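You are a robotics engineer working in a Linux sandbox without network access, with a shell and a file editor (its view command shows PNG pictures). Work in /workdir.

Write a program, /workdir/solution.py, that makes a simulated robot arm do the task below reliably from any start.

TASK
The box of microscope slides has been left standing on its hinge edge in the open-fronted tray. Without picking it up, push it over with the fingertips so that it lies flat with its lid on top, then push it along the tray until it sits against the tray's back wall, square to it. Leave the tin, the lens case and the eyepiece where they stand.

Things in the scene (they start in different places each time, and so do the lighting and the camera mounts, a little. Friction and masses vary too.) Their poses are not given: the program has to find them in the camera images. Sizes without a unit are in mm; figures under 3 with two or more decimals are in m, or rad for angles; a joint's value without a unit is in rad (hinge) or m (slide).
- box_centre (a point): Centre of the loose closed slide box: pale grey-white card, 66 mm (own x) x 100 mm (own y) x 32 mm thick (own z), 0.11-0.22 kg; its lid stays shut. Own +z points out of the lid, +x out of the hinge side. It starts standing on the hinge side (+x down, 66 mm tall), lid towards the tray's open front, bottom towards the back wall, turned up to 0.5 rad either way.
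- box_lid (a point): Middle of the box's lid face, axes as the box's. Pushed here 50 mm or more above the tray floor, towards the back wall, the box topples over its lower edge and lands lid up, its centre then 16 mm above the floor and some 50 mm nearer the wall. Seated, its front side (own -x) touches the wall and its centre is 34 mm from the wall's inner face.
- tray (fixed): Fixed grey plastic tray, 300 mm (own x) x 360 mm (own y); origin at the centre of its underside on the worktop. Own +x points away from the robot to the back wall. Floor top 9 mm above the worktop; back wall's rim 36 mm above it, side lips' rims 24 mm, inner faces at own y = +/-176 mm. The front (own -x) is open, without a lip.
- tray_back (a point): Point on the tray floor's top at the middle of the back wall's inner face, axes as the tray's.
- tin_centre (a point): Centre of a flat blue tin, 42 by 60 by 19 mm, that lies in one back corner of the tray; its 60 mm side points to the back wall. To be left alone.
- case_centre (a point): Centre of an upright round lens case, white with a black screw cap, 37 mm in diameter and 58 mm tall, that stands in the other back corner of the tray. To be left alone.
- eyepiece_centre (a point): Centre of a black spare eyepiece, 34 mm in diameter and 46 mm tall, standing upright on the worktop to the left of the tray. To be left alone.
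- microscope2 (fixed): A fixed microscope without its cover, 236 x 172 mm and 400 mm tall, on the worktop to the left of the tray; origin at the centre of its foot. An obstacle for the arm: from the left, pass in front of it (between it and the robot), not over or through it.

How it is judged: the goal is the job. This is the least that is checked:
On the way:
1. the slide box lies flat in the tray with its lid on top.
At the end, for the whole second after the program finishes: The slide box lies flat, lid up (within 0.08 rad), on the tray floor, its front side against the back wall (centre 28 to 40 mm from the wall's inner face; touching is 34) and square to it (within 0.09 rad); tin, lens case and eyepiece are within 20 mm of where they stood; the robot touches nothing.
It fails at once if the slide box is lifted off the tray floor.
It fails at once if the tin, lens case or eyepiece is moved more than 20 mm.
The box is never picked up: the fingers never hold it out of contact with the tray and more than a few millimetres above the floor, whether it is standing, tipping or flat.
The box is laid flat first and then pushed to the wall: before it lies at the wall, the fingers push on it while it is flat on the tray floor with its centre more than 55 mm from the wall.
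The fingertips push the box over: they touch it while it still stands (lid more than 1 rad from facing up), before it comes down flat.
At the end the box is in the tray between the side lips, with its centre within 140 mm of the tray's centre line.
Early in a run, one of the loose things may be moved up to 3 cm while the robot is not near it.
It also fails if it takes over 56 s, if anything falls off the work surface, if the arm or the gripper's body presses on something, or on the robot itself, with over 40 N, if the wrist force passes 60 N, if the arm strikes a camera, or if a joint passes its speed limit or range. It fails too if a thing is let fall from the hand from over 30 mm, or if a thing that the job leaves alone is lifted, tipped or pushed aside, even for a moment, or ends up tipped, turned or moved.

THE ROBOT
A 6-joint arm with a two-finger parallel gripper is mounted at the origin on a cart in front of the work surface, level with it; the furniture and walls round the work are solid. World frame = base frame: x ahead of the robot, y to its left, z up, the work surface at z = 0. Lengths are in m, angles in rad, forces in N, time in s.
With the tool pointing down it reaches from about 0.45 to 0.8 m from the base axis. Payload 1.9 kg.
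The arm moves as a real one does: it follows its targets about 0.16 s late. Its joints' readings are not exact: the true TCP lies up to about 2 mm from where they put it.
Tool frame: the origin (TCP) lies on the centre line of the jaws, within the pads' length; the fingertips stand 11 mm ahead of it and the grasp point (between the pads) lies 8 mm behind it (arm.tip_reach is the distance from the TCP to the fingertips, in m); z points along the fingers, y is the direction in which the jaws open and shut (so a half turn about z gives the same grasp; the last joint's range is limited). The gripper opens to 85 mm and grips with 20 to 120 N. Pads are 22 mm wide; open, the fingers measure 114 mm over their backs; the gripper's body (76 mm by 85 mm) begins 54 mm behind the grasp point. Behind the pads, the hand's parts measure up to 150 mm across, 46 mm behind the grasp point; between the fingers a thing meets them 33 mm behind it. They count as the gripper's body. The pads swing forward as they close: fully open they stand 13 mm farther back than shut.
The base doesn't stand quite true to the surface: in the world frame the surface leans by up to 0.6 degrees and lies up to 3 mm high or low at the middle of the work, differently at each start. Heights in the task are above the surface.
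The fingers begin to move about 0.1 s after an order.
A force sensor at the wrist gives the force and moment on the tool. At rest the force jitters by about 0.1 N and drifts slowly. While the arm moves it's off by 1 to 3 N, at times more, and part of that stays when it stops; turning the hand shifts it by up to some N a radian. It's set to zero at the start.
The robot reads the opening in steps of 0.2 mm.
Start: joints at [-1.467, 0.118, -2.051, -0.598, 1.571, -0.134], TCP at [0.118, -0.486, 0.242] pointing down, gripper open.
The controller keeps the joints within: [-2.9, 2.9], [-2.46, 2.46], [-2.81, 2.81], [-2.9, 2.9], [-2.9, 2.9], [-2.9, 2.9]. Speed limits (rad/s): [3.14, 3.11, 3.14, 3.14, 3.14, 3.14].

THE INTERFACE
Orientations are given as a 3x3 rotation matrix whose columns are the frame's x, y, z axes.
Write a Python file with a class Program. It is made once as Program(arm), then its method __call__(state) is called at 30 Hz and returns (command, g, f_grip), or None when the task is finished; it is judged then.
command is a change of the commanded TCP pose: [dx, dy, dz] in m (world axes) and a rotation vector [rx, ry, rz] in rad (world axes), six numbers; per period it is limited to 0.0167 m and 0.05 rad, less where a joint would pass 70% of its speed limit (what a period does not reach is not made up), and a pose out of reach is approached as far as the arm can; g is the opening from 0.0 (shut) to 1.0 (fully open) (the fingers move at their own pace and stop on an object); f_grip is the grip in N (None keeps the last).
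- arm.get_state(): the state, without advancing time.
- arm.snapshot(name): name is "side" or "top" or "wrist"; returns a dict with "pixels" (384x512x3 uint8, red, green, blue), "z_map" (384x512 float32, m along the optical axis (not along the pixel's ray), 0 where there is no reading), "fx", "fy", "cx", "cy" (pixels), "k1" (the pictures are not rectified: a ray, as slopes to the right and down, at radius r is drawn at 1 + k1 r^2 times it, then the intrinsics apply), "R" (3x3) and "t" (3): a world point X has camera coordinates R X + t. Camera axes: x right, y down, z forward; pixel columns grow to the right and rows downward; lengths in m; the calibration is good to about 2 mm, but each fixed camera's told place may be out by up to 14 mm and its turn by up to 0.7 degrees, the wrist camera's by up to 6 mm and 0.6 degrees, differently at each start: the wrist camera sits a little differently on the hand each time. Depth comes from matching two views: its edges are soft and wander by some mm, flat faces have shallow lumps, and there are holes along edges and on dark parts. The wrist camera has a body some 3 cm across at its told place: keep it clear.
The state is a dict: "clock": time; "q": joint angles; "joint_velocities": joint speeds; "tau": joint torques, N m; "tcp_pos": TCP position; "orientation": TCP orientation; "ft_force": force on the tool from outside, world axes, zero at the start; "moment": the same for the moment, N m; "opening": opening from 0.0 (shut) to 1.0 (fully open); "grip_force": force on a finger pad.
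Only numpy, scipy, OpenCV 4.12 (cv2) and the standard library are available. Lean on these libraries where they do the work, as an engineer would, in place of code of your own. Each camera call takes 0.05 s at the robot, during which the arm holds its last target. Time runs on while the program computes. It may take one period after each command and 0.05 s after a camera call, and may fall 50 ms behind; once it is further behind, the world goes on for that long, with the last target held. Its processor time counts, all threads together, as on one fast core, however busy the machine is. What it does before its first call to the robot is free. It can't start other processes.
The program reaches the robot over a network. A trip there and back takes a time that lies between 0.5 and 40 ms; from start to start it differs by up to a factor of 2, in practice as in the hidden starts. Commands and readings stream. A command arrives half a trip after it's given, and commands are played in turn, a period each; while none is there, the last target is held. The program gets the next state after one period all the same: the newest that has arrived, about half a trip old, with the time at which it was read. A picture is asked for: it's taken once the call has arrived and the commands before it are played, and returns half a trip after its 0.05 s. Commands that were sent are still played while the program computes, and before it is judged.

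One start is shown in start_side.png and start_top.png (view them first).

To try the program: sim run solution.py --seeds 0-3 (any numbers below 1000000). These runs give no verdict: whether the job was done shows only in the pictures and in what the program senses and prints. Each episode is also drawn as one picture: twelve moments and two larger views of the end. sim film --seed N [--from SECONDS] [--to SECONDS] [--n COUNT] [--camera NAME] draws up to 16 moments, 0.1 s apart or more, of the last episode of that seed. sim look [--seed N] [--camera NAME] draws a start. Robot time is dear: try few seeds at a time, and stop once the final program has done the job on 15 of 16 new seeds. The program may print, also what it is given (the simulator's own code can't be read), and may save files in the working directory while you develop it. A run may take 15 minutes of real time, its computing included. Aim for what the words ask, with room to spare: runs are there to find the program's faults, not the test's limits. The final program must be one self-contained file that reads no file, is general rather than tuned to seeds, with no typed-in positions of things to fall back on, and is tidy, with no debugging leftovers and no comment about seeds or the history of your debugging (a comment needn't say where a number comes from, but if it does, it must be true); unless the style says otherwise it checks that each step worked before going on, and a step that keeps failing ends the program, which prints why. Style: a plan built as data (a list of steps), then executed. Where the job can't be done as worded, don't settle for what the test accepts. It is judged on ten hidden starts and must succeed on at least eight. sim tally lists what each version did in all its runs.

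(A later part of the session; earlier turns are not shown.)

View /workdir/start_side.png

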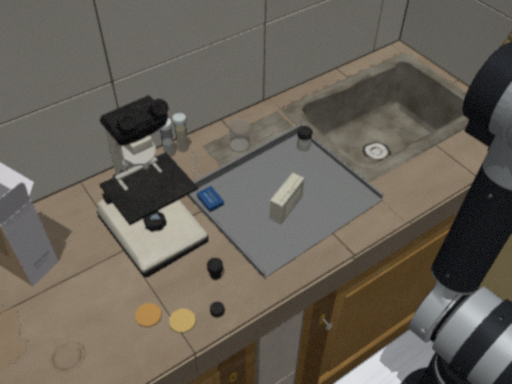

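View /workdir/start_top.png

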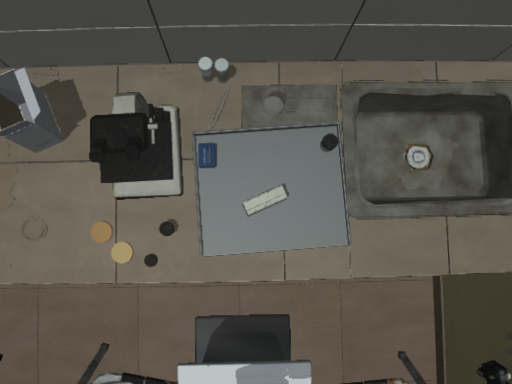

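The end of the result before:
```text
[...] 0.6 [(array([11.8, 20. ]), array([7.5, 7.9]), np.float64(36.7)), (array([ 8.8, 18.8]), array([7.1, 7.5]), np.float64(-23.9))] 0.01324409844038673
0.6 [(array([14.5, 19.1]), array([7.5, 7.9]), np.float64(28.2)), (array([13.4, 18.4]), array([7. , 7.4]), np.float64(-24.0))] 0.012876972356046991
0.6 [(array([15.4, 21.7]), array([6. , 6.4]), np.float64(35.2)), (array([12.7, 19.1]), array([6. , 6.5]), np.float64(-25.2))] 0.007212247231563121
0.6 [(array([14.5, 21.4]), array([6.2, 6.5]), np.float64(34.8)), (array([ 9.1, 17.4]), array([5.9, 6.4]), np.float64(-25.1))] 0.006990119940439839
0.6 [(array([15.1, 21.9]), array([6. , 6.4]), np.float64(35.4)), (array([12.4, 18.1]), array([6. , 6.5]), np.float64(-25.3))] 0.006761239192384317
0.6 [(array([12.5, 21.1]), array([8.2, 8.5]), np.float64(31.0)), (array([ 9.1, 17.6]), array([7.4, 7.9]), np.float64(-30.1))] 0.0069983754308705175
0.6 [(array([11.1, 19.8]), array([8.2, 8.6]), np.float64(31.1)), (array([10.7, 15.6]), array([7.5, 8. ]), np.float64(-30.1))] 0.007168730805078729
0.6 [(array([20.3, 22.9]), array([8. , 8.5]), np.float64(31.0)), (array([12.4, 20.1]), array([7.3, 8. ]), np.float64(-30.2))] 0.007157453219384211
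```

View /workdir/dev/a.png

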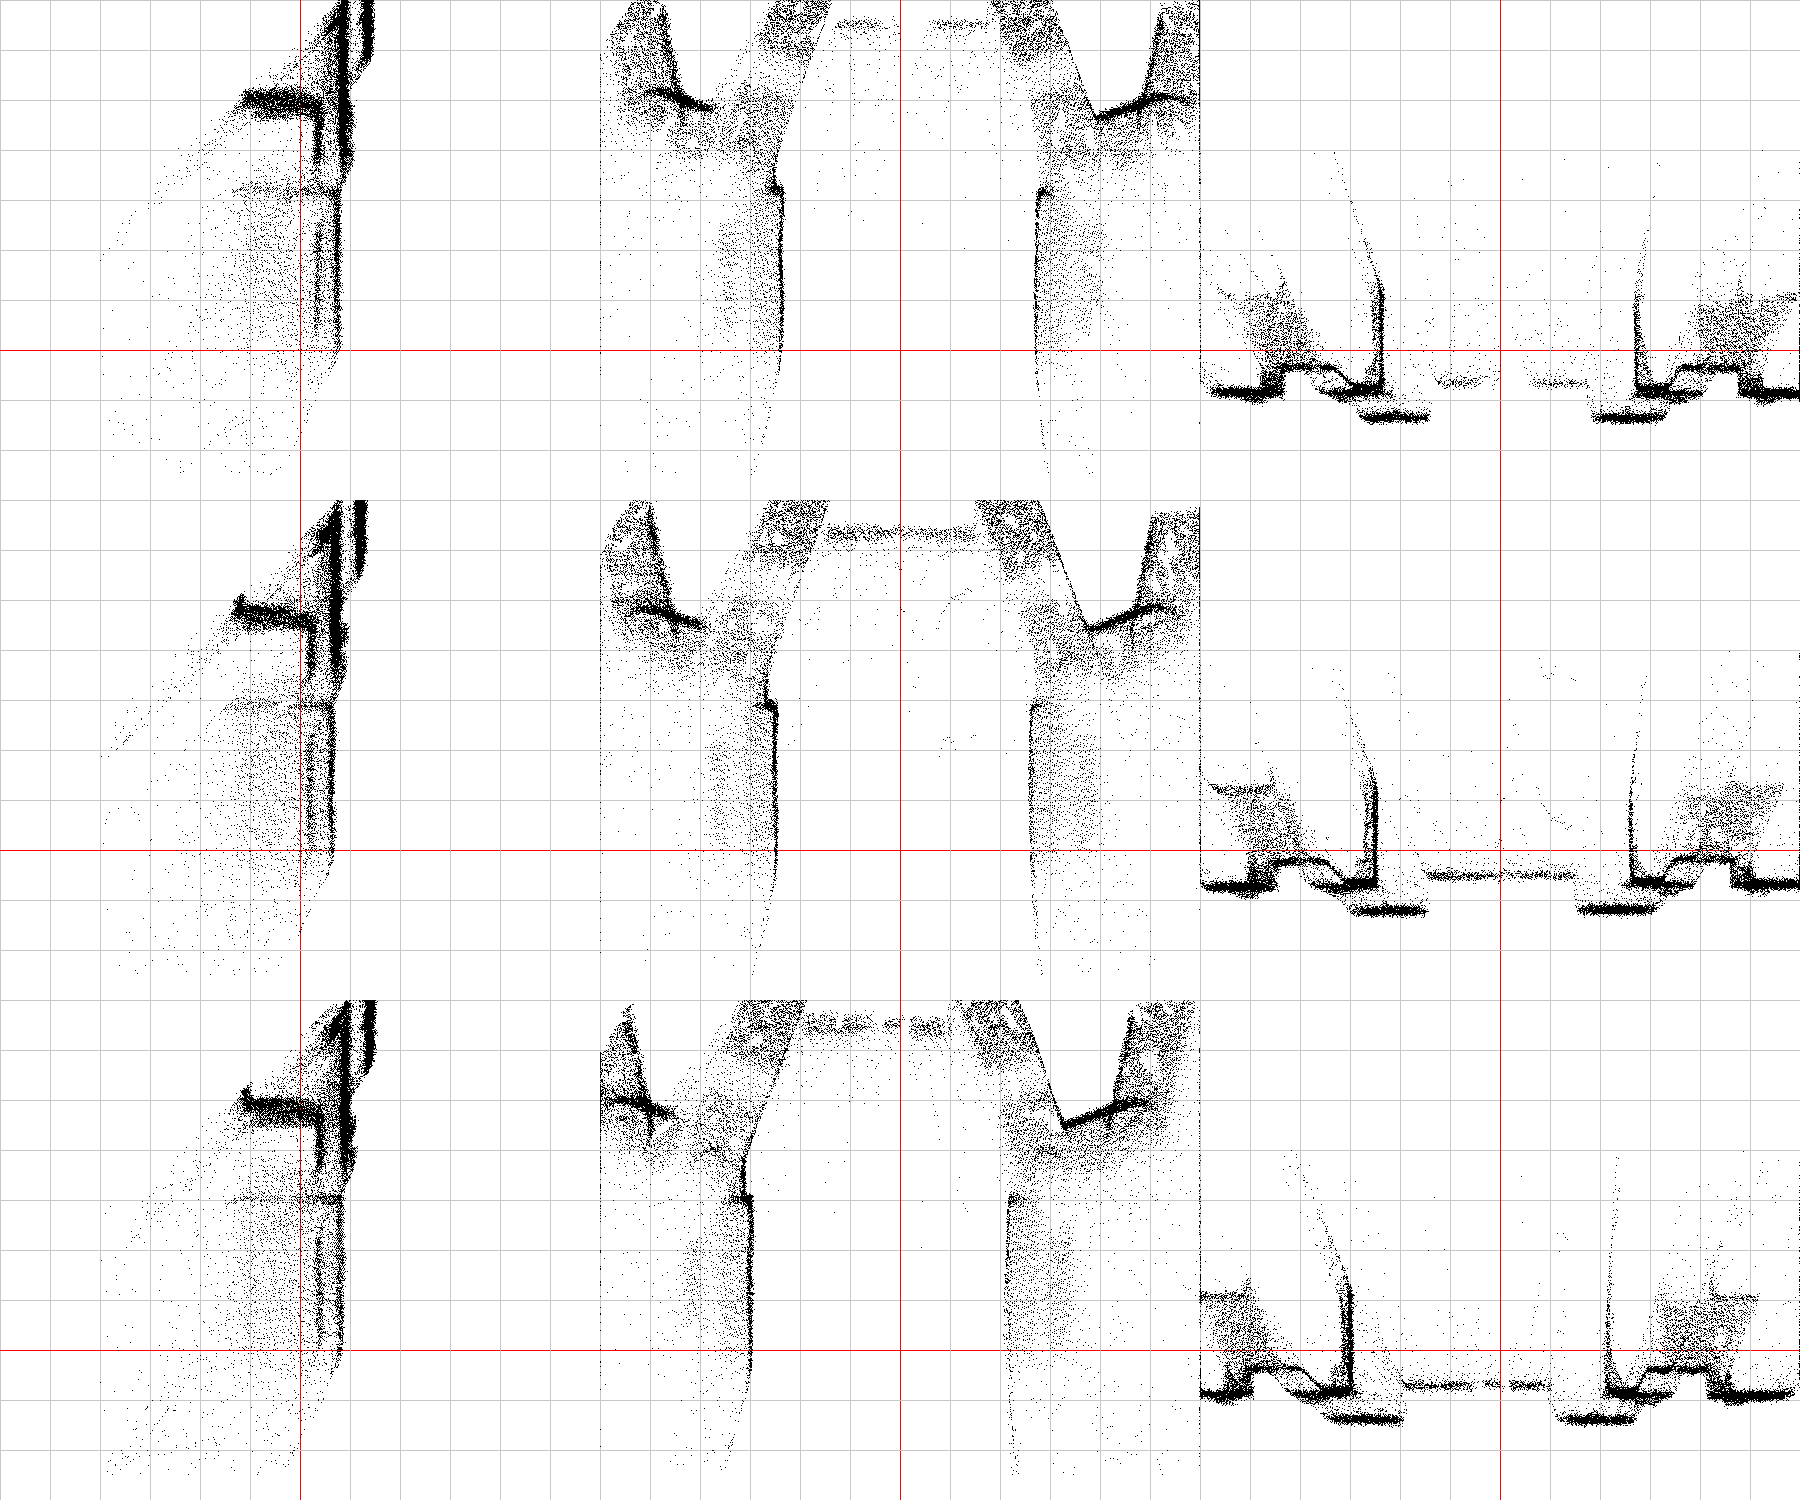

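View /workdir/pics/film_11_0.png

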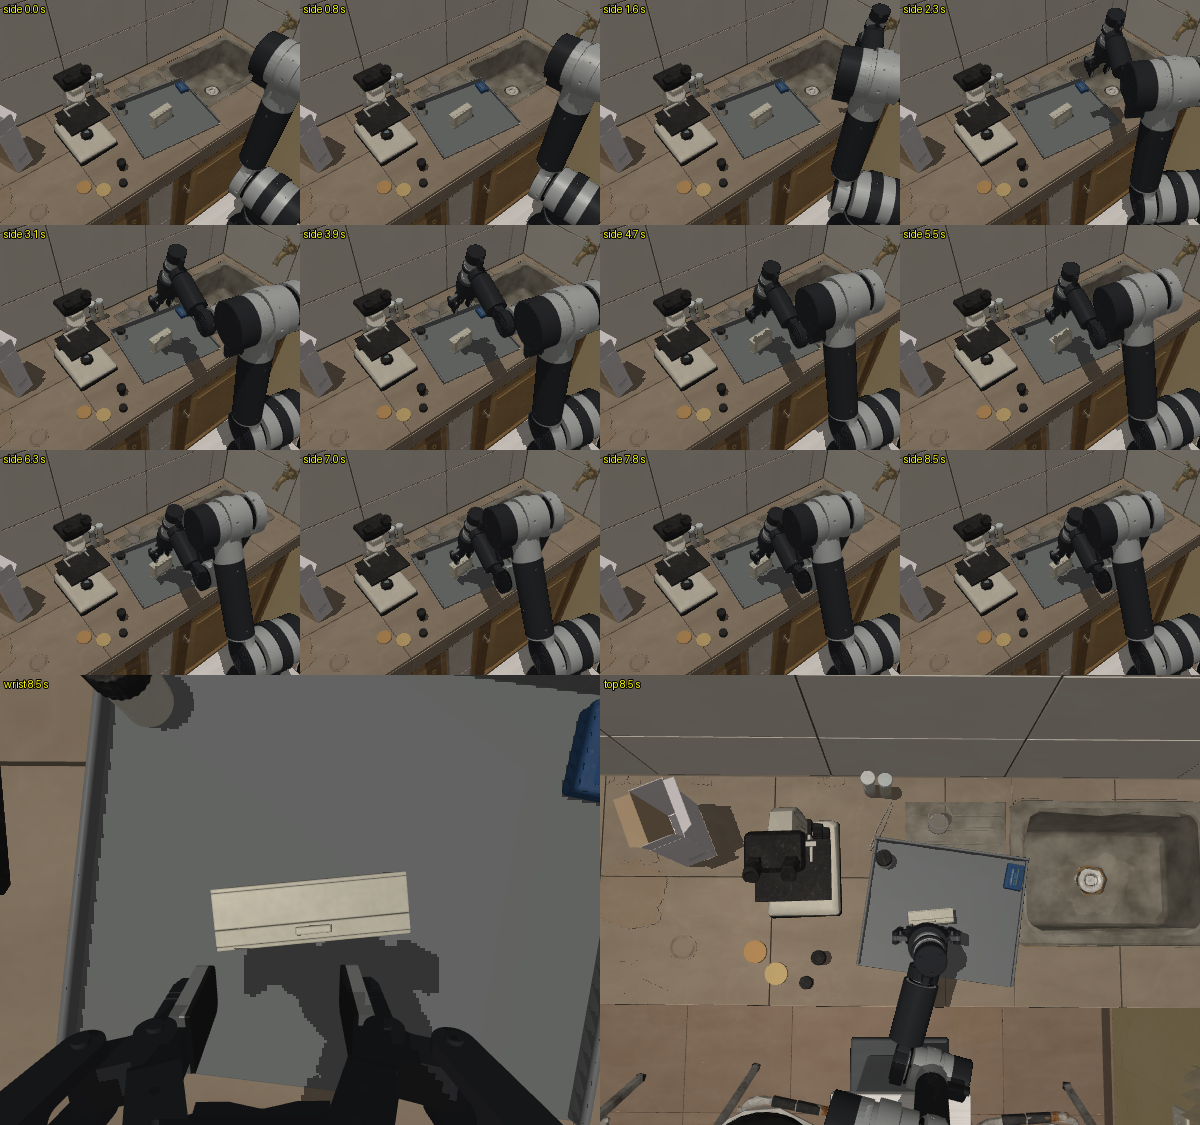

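```bash
cd /workdir; sim look --seed 100 --camera top; time (for s in $(seq 101 135); do sim look --seed $s --camera top >/dev/null; done); ls pics | head -50
```

```text
picture: /workdir/pics/look_1.png
film_11_0.png
film_11_1.png
film_11_2.png
look_1.png
look_10.png
look_11.png
look_12.png
look_13.png
look_14.png
look_15.png
look_16.png
look_17.png
look_18.png
look_19.png
look_2.png
look_20.png
look_21.png
look_22.png
look_23.png
look_24.png
look_25.png
look_26.png
look_27.png
look_28.png
look_29.png
look_3.png
look_30.png
look_31.png
look_32.png
look_33.png
look_34.png
look_35.png
look_36.png
look_4.png
look_5.png
look_6.png
look_7.png
look_8.png
look_9.png

real	0m59.499s
user	0m0.859s
sys	0m0.170s
```

```bash
cd /workdir; python3 -c "
import cv2,numpy as np
im=[cv2.imread(f'pics/look_{i}.png') for i in range(1,37)]
print(im[0].shape)
im=[cv2.resize(cv2.resize(i,(512,384))[85:285,160:380],None,fx=1.4,fy=1.4) for i in im]
cv2.imwrite('dev/a.png',np.vstack([np.hstack(im[i:i+6]) for i in range(0,36,6)]))"
```

View /workdir/dev/a.png

```text
(384, 512, 3)
```

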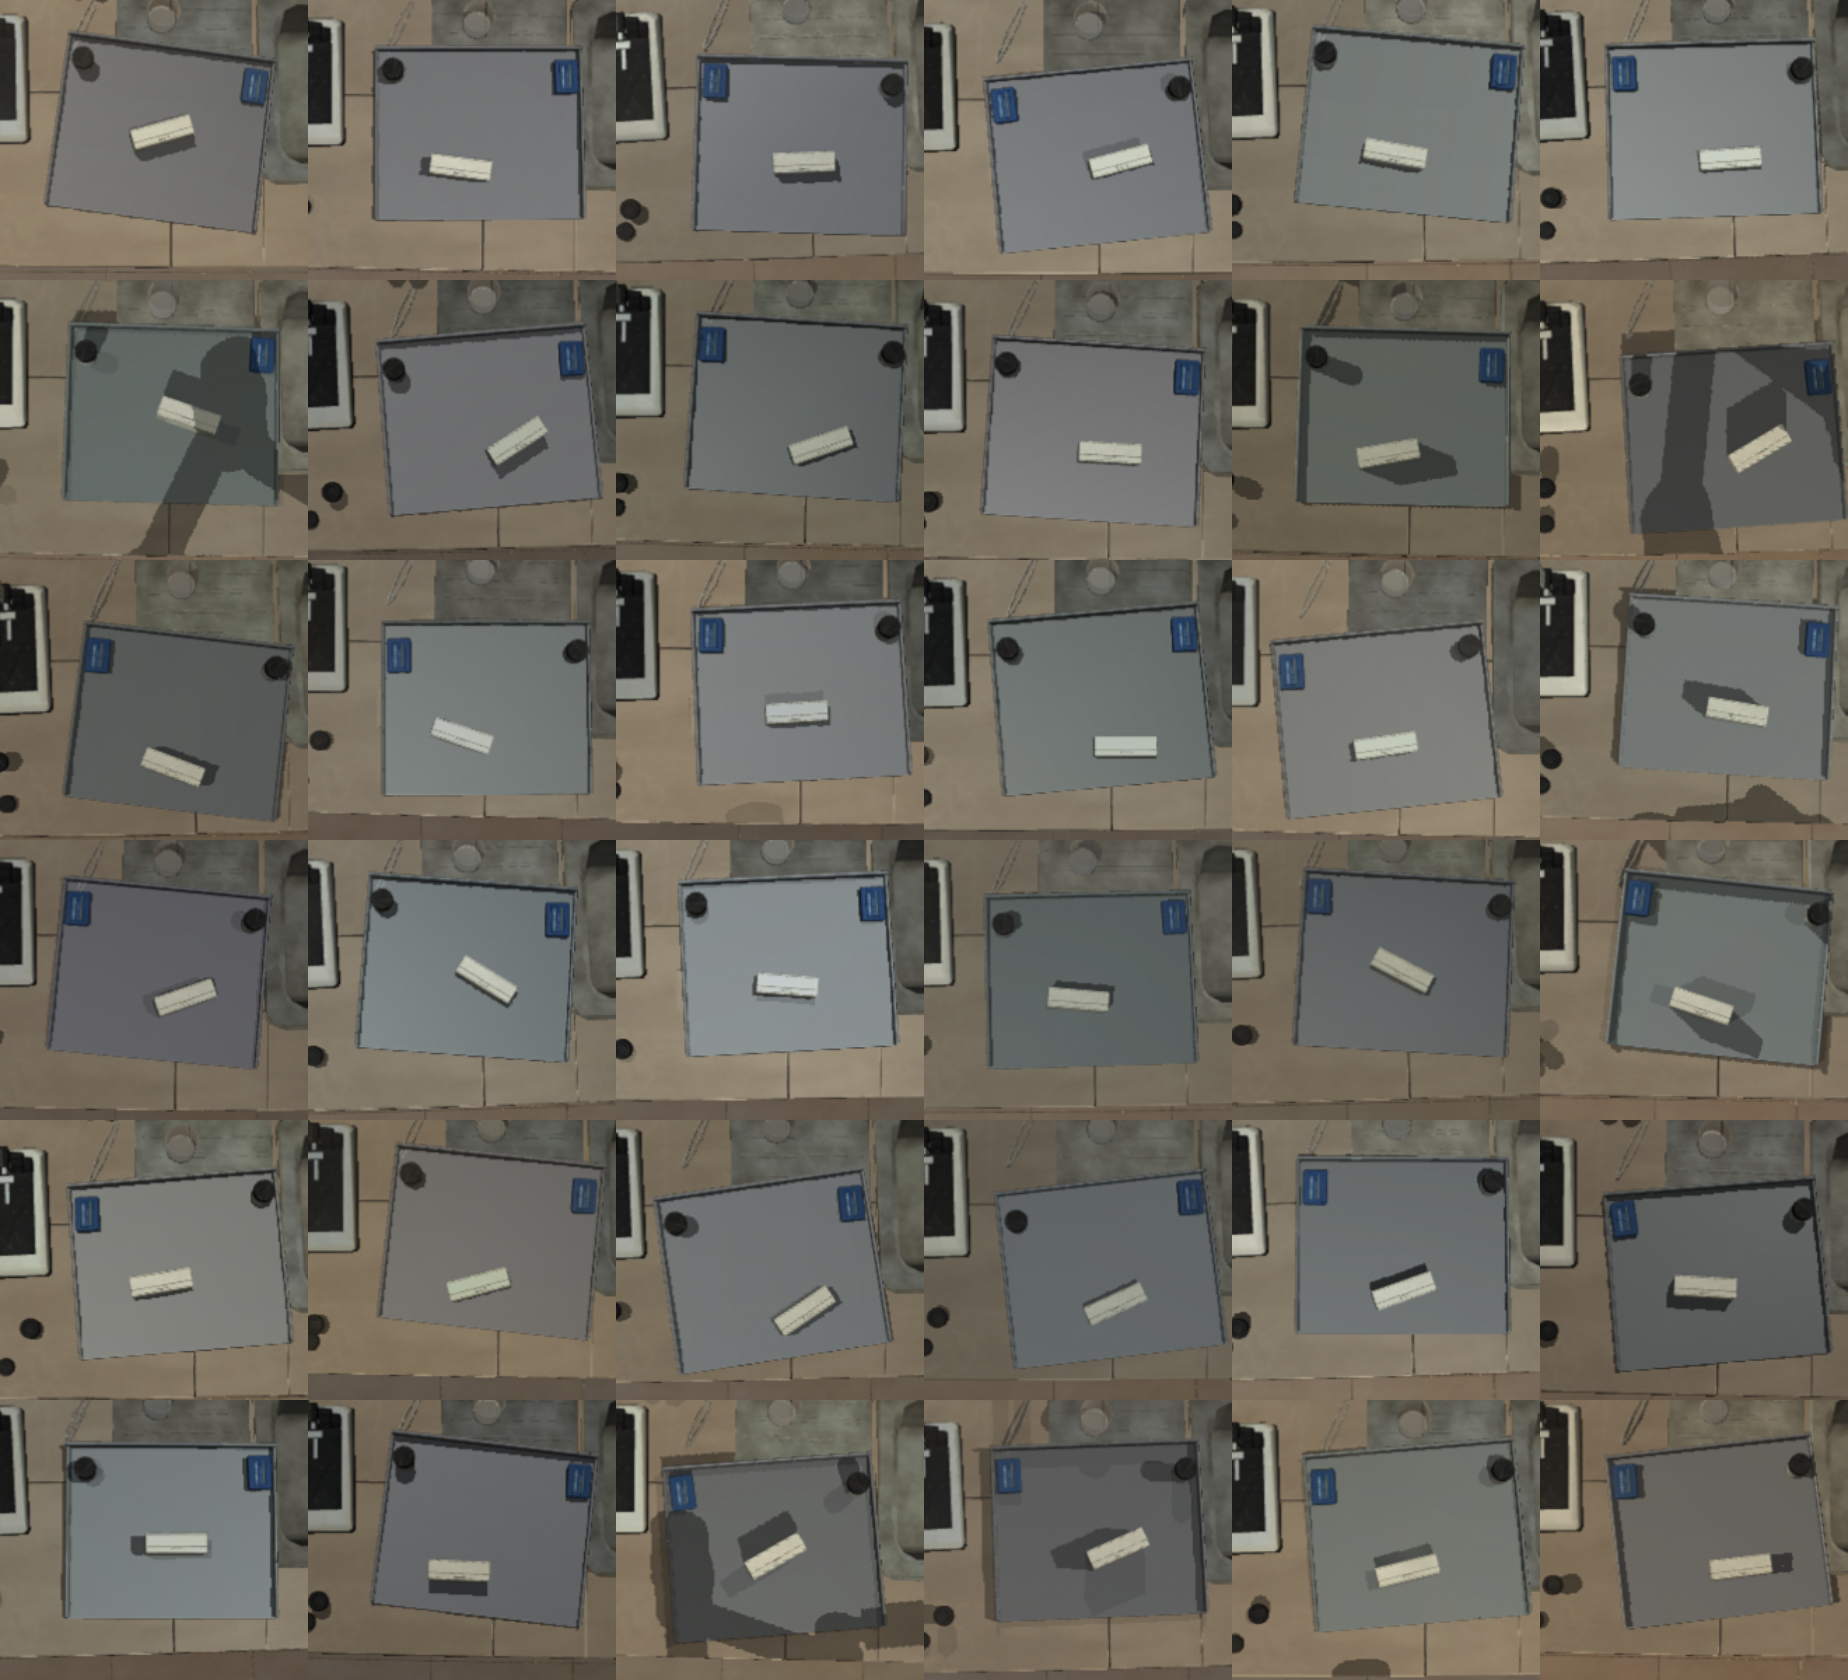

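```bash
cd /workdir; cat > solution.py <<'E'
"""Topple the slide box with the fingertips, then push it square against the tray's back wall.

The hand stays part open and leans back a little, so that the leading edges of its two fingertips
push side by side. Things are found in the depth pictures. PLAN, at the end, lists the steps.
A planar pose is an array (x, y, yaw); the box's yaw is the direction in which it is pushed.
"""
from collections import namedtuple

import cv2
import numpy as np
from scipy import ndimage, optimize
from scipy.spatial.transform import Rotation

RATE = 30.0
LAST_START = 47.0                 # no step is begun later than this, s

# Box and tray. Heights are above the tray's floor, x and y in the tray's frame.
BOX_DEPTH, BOX_WIDTH, BOX_THICK = 0.066, 0.100, 0.032
FRONT_X, WALL_X, LIP_Y, RIM_THICK = -0.150, 0.146, 0.176, 0.004
WALL_HEIGHT, LIP_HEIGHT = 0.027, 0.015

# Hand.
OPENING = 0.75
PAD_HALF_WIDTH, PAD_LENGTH = 0.011, 0.0375
PAD_SETBACK = 0.006               # how far the pads stand back from shut at OPENING
FINGER_Y = 0.039                  # from the hand's centre line to a fingertip's outer edge
LEAN = 0.25

# Pushing. Heights are those of the fingertips' leading edges.
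SURVEY_X, SURVEY_HEIGHT = -0.085, 0.31
CLEAR_HEIGHT, TOPPLE_HEIGHT, SLIDE_HEIGHT = 0.100, 0.056, 0.015
TOPPLE_ANGLE = 0.65               # the box overbalances at 0.45
STAND_OFF, BACK_OFF = 0.022, 0.007
TURN_RADIUS, MAX_SIDE_SLOPE = 0.11, 0.4
SIDE_MARGIN, WALL_MARGIN = 0.030, 0.010
FAST, MEDIUM, PUSH, CREEP = 0.30, 0.10, 0.035, 0.005      # m/s
SEAT_FORCE, KNOCK_FORCE = 6.0, 15.0

Box = namedtuple("Box", "pose standing tilt")
Step = namedtuple("Step", "name action check tries")


class Trouble(Exception):
    """A step did not work; the message says why."""


def require(condition, reason):
    if not condition:
        raise Trouble(reason)


# ---------------------------------------------------------------- planar geometry

def turn(yaw):
    c, s = np.cos(yaw), np.sin(yaw)
    return np.array([[c, -s], [s, c]])


def into(pose, xy):
    """Coordinates of points in the frame `pose`."""
    return (xy - pose[:2]) @ turn(pose[2])


def compose(pose, x=0.0, y=0.0, yaw=0.0):
    """The pose that is (x, y, yaw) in the frame `pose`."""
    return np.r_[pose[:2] + turn(pose[2]) @ (x, y), pose[2] + yaw]


def relative(frame, pose):
    return np.r_[into(frame, pose[:2]), pose[2] - frame[2]]


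def distance_from_box(pose, xy, depth=BOX_DEPTH):
    """How far points lie outside the box's footprint (negative inside)."""
    return np.max(np.abs(into(pose, xy)) - (depth / 2, BOX_WIDTH / 2), axis=-1)


def wall_gap(tray, pose):
    """Distance from the flat box's leading corner to the back wall."""
    x, _, yaw = relative(tray, pose)
    return WALL_X - x - BOX_DEPTH / 2 * np.cos(yaw) - BOX_WIDTH / 2 * abs(np.sin(yaw))


# ---------------------------------------------------------------- perception

def point_cloud(shot):
    """World point of every pixel, NaN where there is no depth."""
    depth = shot["z_map"]
    pixels = np.indices(depth.shape, np.float32)[::-1].reshape(2, -1).T.copy()
    intrinsics = np.array([[shot["fx"], 0, shot["cx"]], [0, shot["fy"], shot["cy"]], [0, 0, 1]])
    slopes = cv2.undistortPoints(pixels[:, None], intrinsics, np.array([shot["k1"], 0, 0, 0]))
    rays = np.dstack([slopes.reshape(*depth.shape, 2), np.ones_like(depth)])
    return (rays * np.where(depth > 0, depth, np.nan)[..., None] - shot["t"]) @ shot["R"]


def fit_plane(points):
    """(a, b, c) of z = a x + b y + c through the bulk of the points."""
    terms = np.c_[points[:, :2], np.ones(len(points))]
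    plane = np.array([0.0, 0.0, np.median(points[:, 2])])
    for band in (0.008, 0.004, 0.003):
        near = np.abs(terms @ plane - points[:, 2]) < band
        plane = np.linalg.lstsq(terms[near], points[near, 2], rcond=None)[0]
    return plane


def plane_z(plane, xy):
    return xy @ plane[:2] + plane[2]


def peak(values, what):
    """Where the values crowd most."""
    require(len(values) > 30, f"the wrist camera does not see {what}")
    counts, edges = np.histogram(values, np.arange(values.min() - 0.002, values.max() + 0.002, 0.0002))
    return edges[ndimage.gaussian_filter1d(counts.astype(float), 2).argmax()] + 0.0001


def camera_error(points, tip_z):
    """How far the wrist camera misplaces the finger pads, from its points in the tool frame."""
    x, y, z = points[np.abs(points[..., 0]) < 0.025].T
    inner = OPENING * 0.085 / 2
    pads = (np.abs(np.abs(y) - inner) < 0.012) & (np.abs(z - tip_z + PAD_LENGTH / 2) < 0.011)
    front = peak(x[pads], "the pads' fronts")
    behind_front = (x < front - 0.002) & (x > front - 2 * PAD_HALF_WIDTH)
    left, right = (peak(y[pads & behind_front & (side * y > 0)], "the pads' faces") for side in (1, -1))
    middle = (left + right) / 2
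    ledge = behind_front & (np.abs(np.abs(y - middle) - (left - middle) - 0.0015) < 0.001)
    top = peak(z[ledge & (np.abs(z - tip_z + PAD_LENGTH) < 0.008)], "the pads' upper ends")
    return np.array([front - PAD_HALF_WIDTH, middle, top - tip_z + PAD_LENGTH])


def match_tray(cloud):
    """Rough pose of the tray: where the U of its rims best fits the thin ridges within reach."""
    cell, corner, shape = 0.003, np.array([0.25, -0.6]), (260, 400)
    points = cloud[np.abs(cloud[..., 2]) < 0.1]
    cells = np.round((points[:, :2] - corner) / cell).astype(int)
    inside = np.all((cells >= 0) & (cells < shape), axis=1)
    heights = np.full(shape, -1.0, np.float32)
    np.maximum.at(heights, tuple(cells[inside].T), points[inside, 2].astype(np.float32))
    nearest = ndimage.distance_transform_edt(heights < -0.5, return_distances=False, return_indices=True)
    ridges = cv2.morphologyEx(heights[tuple(nearest)], cv2.MORPH_TOPHAT, np.ones((7, 7), np.uint8))
    ridges = cv2.GaussianBlur(np.minimum(ridges, 0.012), (0, 0), 1.0)

    half = 80
    x, y = WALL_X + RIM_THICK / 2, LIP_Y + RIM_THICK / 2
    rims = np.array([[FRONT_X, y], [x, y], [x, -y], [FRONT_X, -y]])
    fits = []
    for yaw in np.arange(-0.4, 0.41, 0.02):
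        template = np.zeros((2 * half + 1,) * 2, np.float32)
        outline = np.round(rims @ turn(yaw).T / cell + half).astype(np.int32)[:, ::-1]
        cv2.polylines(template, [outline.copy()], False, 1.0, 2)
        scores = cv2.matchTemplate(ridges, template / template.sum(), cv2.TM_CCORR)
        _, score, _, (column, row) = cv2.minMaxLoc(scores)
        fits.append((score, *(corner + cell * (np.array([row, column]) + half)), yaw))
    score, *pose = max(fits)
    require(score > 0.003, "the tray's rims are not to be seen")
    return np.array(pose)


class View:
    """One depth picture, as heights above the floor of a tray whose pose is about known."""

    def __init__(self, cloud, tray):
        self.cloud, self.xy = cloud, cloud[..., :2]
        x, y = np.moveaxis(into(tray, self.xy), -1, 0)
        floor = cloud[(np.abs(x) < WALL_X - 0.015) & (np.abs(y) < LIP_Y - 0.015) & (cloud[..., 2] < 0.028)]
        require(len(floor) > 2000, "the tray's floor is not in view")
        self.floor = fit_plane(floor[::7])
        self.height = cloud[..., 2] - plane_z(self.floor, self.xy)
        self.tray = tray

    def refine_tray(self):
        """Fit the tray's pose to the tops of its back wall and lips."""
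        x, y = np.moveaxis(into(self.tray, self.xy), -1, 0)
        wall_x, lip_y = WALL_X + RIM_THICK / 2, LIP_Y + RIM_THICK / 2
        wall = self.xy[(np.abs(x - wall_x) < 0.012) & (np.abs(y) < LIP_Y - 0.015)
                       & (np.abs(self.height - WALL_HEIGHT + 0.001) < 0.0025)]
        lips = self.xy[(np.abs(np.abs(y) - lip_y) < 0.012) & (x > FRONT_X) & (x < 0.04)
                       & (np.abs(self.height - LIP_HEIGHT + 0.001) < 0.003)]
        require(len(wall) > 100 and len(lips) > 100, "too little of the tray's rims is in view")

        def misfit(pose):
            return np.r_[into(pose, wall)[:, 0] - wall_x, np.abs(into(pose, lips)[:, 1]) - lip_y]

        self.tray = optimize.least_squares(misfit, self.tray, loss="soft_l1", f_scale=0.002).x

    def box(self, tolerance):
        """The box, known by the height of its top face and by that face's size, to `tolerance`."""
        x, y = np.moveaxis(into(self.tray, self.xy), -1, 0)
        in_tray = (x > FRONT_X - 0.05) & (x < WALL_X + 0.005) & (np.abs(y) < LIP_Y)
        kernel = np.ones((5, 5), np.uint8)
        for standing, top, depth in ((True, BOX_DEPTH, BOX_THICK), (False, BOX_THICK, BOX_DEPTH)):
            level = in_tray & (np.abs(self.height - top - 0.001) < 0.004)
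            solid = cv2.morphologyEx(level.astype(np.uint8), cv2.MORPH_CLOSE, kernel)
            count, labels = cv2.connectedComponents(cv2.morphologyEx(solid, cv2.MORPH_OPEN, kernel))
            if count < 2:
                continue
            face = self.cloud[level & (labels == 1 + np.bincount(labels.ravel())[1:].argmax())]
            centre, size, angle = cv2.minAreaRect(face[:, :2].astype(np.float32))
            if np.abs(np.sort(size) - (depth, BOX_WIDTH)).max() > tolerance:
                continue
            yaw = np.radians(angle + (90 if size[0] > size[1] else 0))
            yaw = self.tray[2] + (yaw - self.tray[2] + np.pi / 2) % np.pi - np.pi / 2
            tilt = np.linalg.norm(fit_plane(face)[:2] - self.floor[:2])
            return Box(np.r_[centre, yaw], standing, tilt)
        raise Trouble("the box is not to be seen, standing or flat, in the tray")

    def bystanders(self, box):
        """Points (x, y) of the other things in the tray."""
        x, y = np.moveaxis(into(self.tray, self.xy), -1, 0)
        apart = distance_from_box(box.pose, self.xy, BOX_THICK if box.standing else BOX_DEPTH) > 0.008
        raised = (self.height > 0.010) & (self.height < 0.075)
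        things = apart & raised & (x > 0) & (x < WALL_X - 0.008) & (np.abs(y) < LIP_Y - 0.008)
        return self.xy[ndimage.binary_opening(things, np.ones((5, 5)))]


# ---------------------------------------------------------------- motion

def ease(u):
    return u * u * (3 - 2 * u)


class Hand:
    """Moves the point midway between the fingertips' leading edges. Moves yield commands."""

    def __init__(self, arm):
        self.state = arm.get_state()
        self.tip = np.array([PAD_HALF_WIDTH, 0.0, arm.tip_reach - PAD_SETBACK])
        self.rotation = Rotation.from_matrix(self.state["orientation"])
        self.tcp = np.array(self.state["tcp_pos"])

    @property
    def point(self):
        return self.tcp + self.rotation.apply(self.tip)

    @property
    def pose(self):
        ahead = self.rotation.apply([1, 0, 0])
        return np.r_[self.point[:2], np.arctan2(ahead[1], ahead[0])]

    @staticmethod
    def leaning(yaw):
        return Rotation.from_euler("ZYX", [yaw, -LEAN, np.pi])

    def aim(self, point, rotation):
        """The command that takes the target to the given place."""
        tcp = point - rotation.apply(self.tip)
        command = np.r_[tcp - self.tcp, (rotation * self.rotation.inv()).as_rotvec()]
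        self.tcp, self.rotation = tcp, rotation
        return command

    def follow(self, path, seconds):
        """Follow path(u) -> (point, rotation) for u from 0 to 1; give up at a knock."""
        rest = np.array(self.state["ft_force"])
        count = int(np.ceil(max(seconds, 0.3) * RATE))
        for u in ease(np.arange(1, count + 1) / count):
            force = np.linalg.norm(self.state["ft_force"] - rest)
            require(force < KNOCK_FORCE, f"the hand met something ({force:.0f} N)")
            yield self.aim(*path(u))

    def move(self, pose, z, speed):
        """Go straight to a planar pose at height z."""
        start, end = np.r_[self.point, self.pose[2]], np.r_[pose[:2], z, pose[2]]
        length = max(np.linalg.norm((end - start)[:3]), 0.15 * abs(end[3] - start[3]))

        def path(u):
            place = start + u * (end - start)
            return place[:3], self.leaning(place[3])

        yield from self.follow(path, 0.25 + length / speed)

    def swing(self, pose, z):
        """Go round the base to a planar pose at height z."""
        def polar(x, y, height):
            return np.array([np.hypot(x, y), np.arctan2(y, x), height])

        start, end, first = polar(*self.point), polar(*pose[:2], z), self.rotation
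        twist = (self.leaning(pose[2]) * first.inv()).as_rotvec()

        def path(u):
            radius, bearing, height = start + u * (end - start)
            point = np.array([radius * np.cos(bearing), radius * np.sin(bearing), height])
            return point, Rotation.from_rotvec(u * twist) * first

        yield from self.follow(path, 0.6 + max(abs(end[1] - start[1]), np.linalg.norm(twist)) / 0.6)

    def press(self, reach):
        """Creep straight ahead until something resists; returns whether it did within `reach`."""
        ahead = np.r_[turn(self.pose[2])[:, 0], 0.0]
        rest = np.array(self.state["ft_force"])
        for _ in range(int(reach / CREEP * RATE)):
            if (rest - self.state["ft_force"]) @ ahead > SEAT_FORCE:
                return True
            yield self.aim(self.point + ahead * CREEP / RATE, self.rotation)
        return False

    def settle(self):
        for _ in range(round(0.4 * RATE)):
            yield np.zeros(6)


# ---------------------------------------------------------------- the job

class Job:
    """What is known of the scene, and the actions and checks that the plan is made of."""

    def __init__(self, arm):
        self.arm, self.hand = arm, Hand(arm)
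        self.tray = self.floor = self.box = self.bystanders = self.camera_error = None

    # Looking.

    def wrist_view(self):
        """A view from the wrist camera, corrected for its mounting, with the hand left out."""
        yield from self.hand.settle()
        cloud = point_cloud(self.arm.snapshot("wrist"))
        axes = self.hand.state["orientation"]
        local = (cloud - self.hand.state["tcp_pos"]) @ axes
        if self.camera_error is None:
            error = camera_error(local, self.hand.tip[2])
            require(np.abs(error).max() < 0.010, "the wrist camera does not see the pads where they are")
            self.camera_error = error
        local -= self.camera_error
        cloud -= axes @ self.camera_error
        cloud[(local[..., 0] < self.hand.tip[0] + 0.002) & (local[..., 2] < self.hand.tip[2] + 0.01)] = np.nan
        return cloud

    def look_at_tray(self):
        """Measure the tray and all that is in it, from high above."""
        cloud = yield from self.wrist_view()
        view = View(cloud, match_tray(cloud))
        view.refine_tray()
        self.tray, self.floor = view.tray, view.floor
        self.box = view.box(tolerance=0.025)
        self.bystanders = view.bystanders(self.box)

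    def look_at_box(self):
        """Measure the box from close by; returns how far it is from where it was thought to be."""
        view = View((yield from self.wrist_view()), self.tray)
        before, self.box, self.floor = self.box, view.box(tolerance=0.008), view.floor
        return np.linalg.norm((self.box.pose - before.pose) * (1, 1, BOX_WIDTH / 2))

    # Moving about the box.

    def go(self, pose, height, speed):
        yield from self.hand.move(pose, plane_z(self.floor, pose[:2]) + height, speed)

    def hand_height(self):
        return self.hand.point[2] - plane_z(self.floor, self.hand.point[:2])

    def behind_box(self, gap):
        return compose(self.box.pose, -gap - (BOX_THICK if self.box.standing else BOX_DEPTH) / 2)

    def withdraw(self):
        """If the hand is down, draw it back from the box and raise it clear of everything."""
        if self.floor is not None and self.hand_height() < CLEAR_HEIGHT - 0.01:
            yield from self.hand.move(compose(self.hand.pose, -0.012), self.hand.point[2], MEDIUM)
            yield from self.go(self.hand.pose, CLEAR_HEIGHT, FAST / 2)

    def get_behind_box(self, height):
        """Bring the fingertips down behind the box, and see that it has stayed where it was."""
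        yield from self.withdraw()
        for _ in range(3):
            yield from self.go(self.behind_box(STAND_OFF), CLEAR_HEIGHT, FAST)
            if (yield from self.look_at_box()) < 0.010:
                break
        yield from self.go(self.behind_box(STAND_OFF), height, MEDIUM)
        require((yield from self.look_at_box()) < 0.008, "the box moved while the hand came down")

    def line_up(self):
        """Set the fingertips just behind the middle of the flat box's hinge side."""
        if self.hand_height() > BOX_THICK:
            yield from self.get_behind_box(SLIDE_HEIGHT)
        else:
            yield from self.go(compose(self.hand.pose, -BACK_OFF), SLIDE_HEIGHT, MEDIUM)
        require(not self.box.standing, "the box is not lying flat")
        yield from self.go(self.behind_box(BACK_OFF), SLIDE_HEIGHT, MEDIUM)

    def push_along(self, box_path, length):
        """Push the flat box through the poses box_path(u), and see where it got to."""
        def path(u):
            pose = compose(box_path(u), -BOX_DEPTH / 2)
            return np.r_[pose[:2], plane_z(self.floor, pose[:2]) + SLIDE_HEIGHT], Hand.leaning(pose[2])

        yield from self.go(self.behind_box(0.0), SLIDE_HEIGHT, PUSH)
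        yield from self.hand.follow(path, 0.3 + length / PUSH)
        yield from self.look_at_box()

    def free_lane(self):
        """Least and greatest y in the tray at which the box keeps well away from the other things."""
        y = into(self.tray, self.bystanders)[:, 1]
        right, left = y[y < 0].max(initial=-LIP_Y), y[y > 0].min(initial=LIP_Y)
        slack = max((left - right - BOX_WIDTH) / 2 - SIDE_MARGIN, 0.0)
        return (left + right) / 2 - slack, (left + right) / 2 + slack

    # Actions.

    def reach_over_tray(self):
        view = View(cloud := point_cloud(self.arm.snapshot("top")), match_tray(cloud))
        self.tray, self.floor = view.tray, view.floor
        pose = compose(self.tray, SURVEY_X)
        yield from self.hand.swing(pose, plane_z(self.floor, pose[:2]) + SURVEY_HEIGHT)

    def survey(self):
        yield from self.withdraw()
        pose = compose(self.tray, SURVEY_X)
        yield from self.go(pose, SURVEY_HEIGHT, FAST)
        yield from self.look_at_tray()

    def topple(self):
        """Push high on the lid, along the arc that the lid follows round the far lower edge."""
        if self.box.standing:
            yield from self.get_behind_box(TOPPLE_HEIGHT)
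            landing = compose(self.box.pose, (BOX_THICK + BOX_DEPTH) / 2)
            require(np.all(distance_from_box(landing, self.bystanders) > 0.002),
                    "the box would fall on something that is to be left alone")
            edge = compose(self.box.pose, BOX_THICK / 2)
            floor = plane_z(self.floor, edge[:2])

            def path(u):
                ahead, up = turn(-u * TOPPLE_ANGLE) @ (-BOX_THICK, TOPPLE_HEIGHT)
                return np.r_[compose(edge, ahead)[:2], floor + up], Hand.leaning(edge[2])

            yield from self.go(self.behind_box(0.0), TOPPLE_HEIGHT, PUSH)
            yield from self.hand.follow(path, 1.5)
            yield from self.hand.settle()
        yield from self.survey()

    def straighten(self):
        """Push the box round a bend that ends facing the wall, or just short of it."""
        yield from self.line_up()
        start = self.box.pose
        skew = start[2] - self.tray[2]

        def bend(angle):
            return compose(start, TURN_RADIUS * np.sin(angle),
                           -np.sign(skew) * TURN_RADIUS * (1 - np.cos(angle)), -np.sign(skew) * angle)

        angle = max((a for a in np.linspace(0, abs(skew), 30) if wall_gap(self.tray, bend(a)) > WALL_MARGIN),
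                    default=0.0)
        if angle > 0.05:
            yield from self.push_along(lambda u: bend(u * angle), 1.5 * TURN_RADIUS * angle)

    def slide(self):
        """Push the box to just short of the wall, edging away from the things in the corners."""
        yield from self.line_up()
        start = relative(self.tray, self.box.pose)
        run = wall_gap(self.tray, self.box.pose) - WALL_MARGIN
        if run > 0.003:
            side = np.clip(start[1], *self.free_lane()) - start[1]
            change = np.array([run, np.clip(side, -MAX_SIDE_SLOPE * run, MAX_SIDE_SLOPE * run),
                               -np.clip(start[2], -run / TURN_RADIUS, run / TURN_RADIUS)])
            yield from self.push_along(lambda u: compose(self.tray, *(start + u * change)), run)

    def seat(self):
        """With the hand square to the wall, creep on until the wall stops the box; then look."""
        yield from self.line_up()
        x, y, skew = relative(self.tray, self.behind_box(0.0))
        x -= FINGER_Y * abs(np.sin(skew))
        yield from self.go(compose(self.tray, x - 0.002, y), SLIDE_HEIGHT, PUSH)
        yield from self.hand.settle()
        stopped = yield from self.hand.press(WALL_X - BOX_DEPTH - x + 0.012)
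        yield from self.survey()
        require(stopped, "the wall was not felt")

    # Checks.

    def check_tray_in_reach(self):
        require(np.linalg.norm(self.hand.state["tcp_pos"] - self.hand.tcp) < 0.04,
                "the hand did not get over the tray")

    def check_lid_faces_front(self):
        require(self.box.standing, "the box is not standing on its edge")
        require(abs(self.box.pose[2] - self.tray[2]) < 0.9, "the box does not face the tray's front")

    def check_flat(self):
        require(not self.box.standing, "the box is still standing")
        require(self.box.tilt < 0.06, f"the box lies tilted by {self.box.tilt:.2f} rad")

    def check_straight(self):
        self.check_flat()
        skew = abs(self.box.pose[2] - self.tray[2])
        no_room = wall_gap(self.tray, self.box.pose) < 2 * WALL_MARGIN
        require(skew < 0.2 or no_room, f"the box is still turned by {skew:.2f} rad")

    def check_near_wall(self):
        self.check_flat()
        gap = wall_gap(self.tray, self.box.pose)
        require(gap < 2 * WALL_MARGIN, f"the box is still {gap * 1000:.0f} mm from the wall")

    def check_seated(self):
        self.check_flat()
        x, _, skew = relative(self.tray, self.box.pose)
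        gap = WALL_X - BOX_DEPTH / 2 - x
        require(abs(gap) < 0.004 and abs(skew) < 0.05,
                f"the box is {gap * 1000:.0f} mm from the wall and turned by {skew:.2f} rad")


PLAN = [
    Step("reach over the tray", Job.reach_over_tray, Job.check_tray_in_reach, tries=2),
    Step("find the box", Job.survey, Job.check_lid_faces_front, tries=3),
    Step("push the box over", Job.topple, Job.check_flat, tries=3),
    Step("turn the box to face the wall", Job.straighten, Job.check_straight, tries=3),
    Step("slide the box up to the wall", Job.slide, Job.check_near_wall, tries=3),
    Step("seat the box against the wall", Job.seat, Job.check_seated, tries=2),
]


class Program:
    def __init__(self, arm):
        self.job = Job(arm)
        self.commands = self.execute(PLAN)

    def __call__(self, state):
        self.job.hand.state = state
        command = next(self.commands, None)
        return None if command is None else (command, OPENING, None)

    def execute(self, plan):
        try:
            for step in plan:
                yield from self.attempt(step)
            print("Done: the box lies flat against the back wall.")
        except Trouble as trouble:
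            print(f"Stopped: {trouble}.")
            yield from self.job.withdraw()

    def attempt(self, step):
        for _ in range(step.tries):
            require(self.job.hand.state["clock"] < LAST_START, f"no time is left to {step.name}")
            try:
                yield from step.action(self.job)
                step.check(self.job)
                return
            except Trouble as trouble:
                reason = trouble
                print(f"A try to {step.name} failed: {reason}.")
        raise Trouble(f"could not {step.name}: {reason}")
E
cat > dev/t.py <<'E'
import sys,glob,pickle,time; sys.path.insert(0,'.')
import numpy as np, solution as S
np.set_printoptions(precision=4,suppress=True)
oreq=S.require
for f in sorted(glob.glob('dev/cap_*.pkl')):
    d=pickle.load(open(f,'rb')); t=time.process_time(); c=S.point_cloud(d['top']); t1=time.process_time(); tr=S.match_tray(c); t2=time.process_time()
    v=S.View(c,tr); b=v.box(.025); print(tr,v.floor,S.relative(tr,b.pose),t1-t,t2-t1)
S.OPENING=.6
for f in sorted(glob.glob('dev/w_*.pkl')):
    d=pickle.load(open(f,'rb')); print('top',S.match_tray(S.point_cloud(d['top'])))
    for sh,st in zip(d['w'],d['st']):
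        c=S.point_cloud(sh); print('err',S.camera_error((c-st['tcp_pos'])@st['orientation'],.0079)*1e3)
        try:
            v=S.View(c,S.match_tray(c)); a=v.tray; v.refine_tray(); print(a,v.tray,v.floor); b=v.box(.025); print(b); y=S.into(v.tray,v.bystanders(b))[:,1]; print(y[y>0].min(initial=1),y[y<0].max(initial=-1))
        except S.Trouble as e: print(e)
E
python3 dev/t.py
```

```text
[ 0.574 -0.096 -0.16 ] [-0.0006  0.0057  0.0127] [-0.0239  0.0314  0.2741] 0.022150227000000022 0.05430044199999995
[ 0.556 -0.093 -0.12 ] [0.007  0.0125 0.0162] [-0.0376  0.0282 -0.464 ] 0.020952795999999996 0.05204629999999999
[ 0.535 -0.108  0.02 ] [ 0.0019 -0.0062  0.0143] [-0.0773  0.0017 -0.4158] 0.01928517499999982 0.053695291000000145
[ 0.55  -0.054  0.12 ] [-0.0115  0.0111  0.0083] [-0.0604 -0.0045 -0.1394] 0.018066083999999982 0.05193117899999988
[ 0.559 -0.099 -0.02 ] [-0.0088 -0.0075  0.0174] [-0.0061  0.0137 -0.2084] 0.017188583000000035 0.05474745300000006
[ 0.574 -0.078 -0.06 ] [-0.0032  0.0076 -0.001 ] [-0.08   -0.0015 -0.5067] 0.019590624999999973 0.053707261000000006
[ 0.571 -0.081 -0.12 ] [-0.0083 -0.0005  0.0089] [-0.0382 -0.004  -0.293 ] 0.017575333999999998 0.05197259999999981
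[ 0.568 -0.075 -0.06 ] [0.0089 0.0081 0.0066] [-0.0599  0.0233  0.3721] 0.01831164399999996 0.05463688200000005
top [ 0.574 -0.096 -0.16 ]
err [-3.4541  1.6348 -2.1739]
[ 0.562 -0.096 -0.14 ] [ 0.5588 -0.0961 -0.1356] [-0.0018  0.015   0.0155]
Box(pose=array([ 0.5446, -0.0655,  0.0962]), standing=True, tilt=np.float64(0.0007228637687489515))
0.13295025149188774 -0.1292063673532445
err [-3.5749  1.7943 -2.4891]
[ 0.562 -0.096 -0.14 ] [ 0.5592 -0.097  -0.136 ] [-0.0019  0.0148  0.0153]
Box(pose=array([ 0.5457, -0.0658,  0.0918]), standing=True, tilt=np.float64(0.007632934572124347))
0.13255035097919807 -0.12905000469745515
err [-3.4609  1.761  -2.438 ]
[ 0.511 -0.093 -0.1  ] [ 0.4966 -0.0906 -0.1547] [-0.0018  0.0149  0.0148]
Box(pose=array([ 0.5453, -0.0672,  0.1027]), standing=True, tilt=np.float64(0.0009040661306117387))
1.0 -1.0
top [ 0.556 -0.093 -0.12 ]
err [-4.8362  0.6829  0.6984]
[ 0.541 -0.096 -0.12 ] [ 0.5382 -0.0967 -0.1238] [0.0024 0.005  0.0059]
Box(pose=array([ 0.5111, -0.0624, -0.561 ]), standing=True, tilt=np.float64(0.006086617904542695))
0.1302656157724907 -0.12690200079263464
err [-4.7924  0.5337  0.7452]
[ 0.541 -0.096 -0.14 ] [ 0.5382 -0.0964 -0.1241] [0.0021 0.0048 0.0058]
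Box(pose=array([ 0.5124, -0.0601, -0.5779]), standing=True, tilt=np.float64(0.0038386725565895427))
0.13091681268546299 -0.12591258079660236
err [-4.6572  0.6269  0.6862]
[ 0.541 -0.096 -0.1  ] [ 0.5383 -0.0984 -0.1331] [0.0025 0.005  0.0053]
the box is not to be seen, standing or flat, in the tray
top [ 0.55  -0.054  0.12 ]
err [-3.0304 -4.3887 -0.6917]
[ 0.559 -0.069  0.12 ] [ 0.554  -0.0681  0.1234] [-0.0107  0.003   0.0142]
Box(pose=array([ 0.4963, -0.0804,  0.0384]), standing=True, tilt=np.float64(0.006500524952240492))
0.12581584286837766 -0.13057127592840176
err [-3.0227 -4.3107 -0.8236]
[ 0.559 -0.069  0.12 ] [ 0.5543 -0.0684  0.1242] [-0.0108  0.003   0.0144]
the box is not to be seen, standing or flat, in the tray
err [-2.8943 -4.2541 -0.685 ]
[ 0.553 -0.069  0.12 ] [ 0.554  -0.0689  0.1266] [-0.0105  0.0028  0.0143]
the box is not to be seen, standing or flat, in the tray
```

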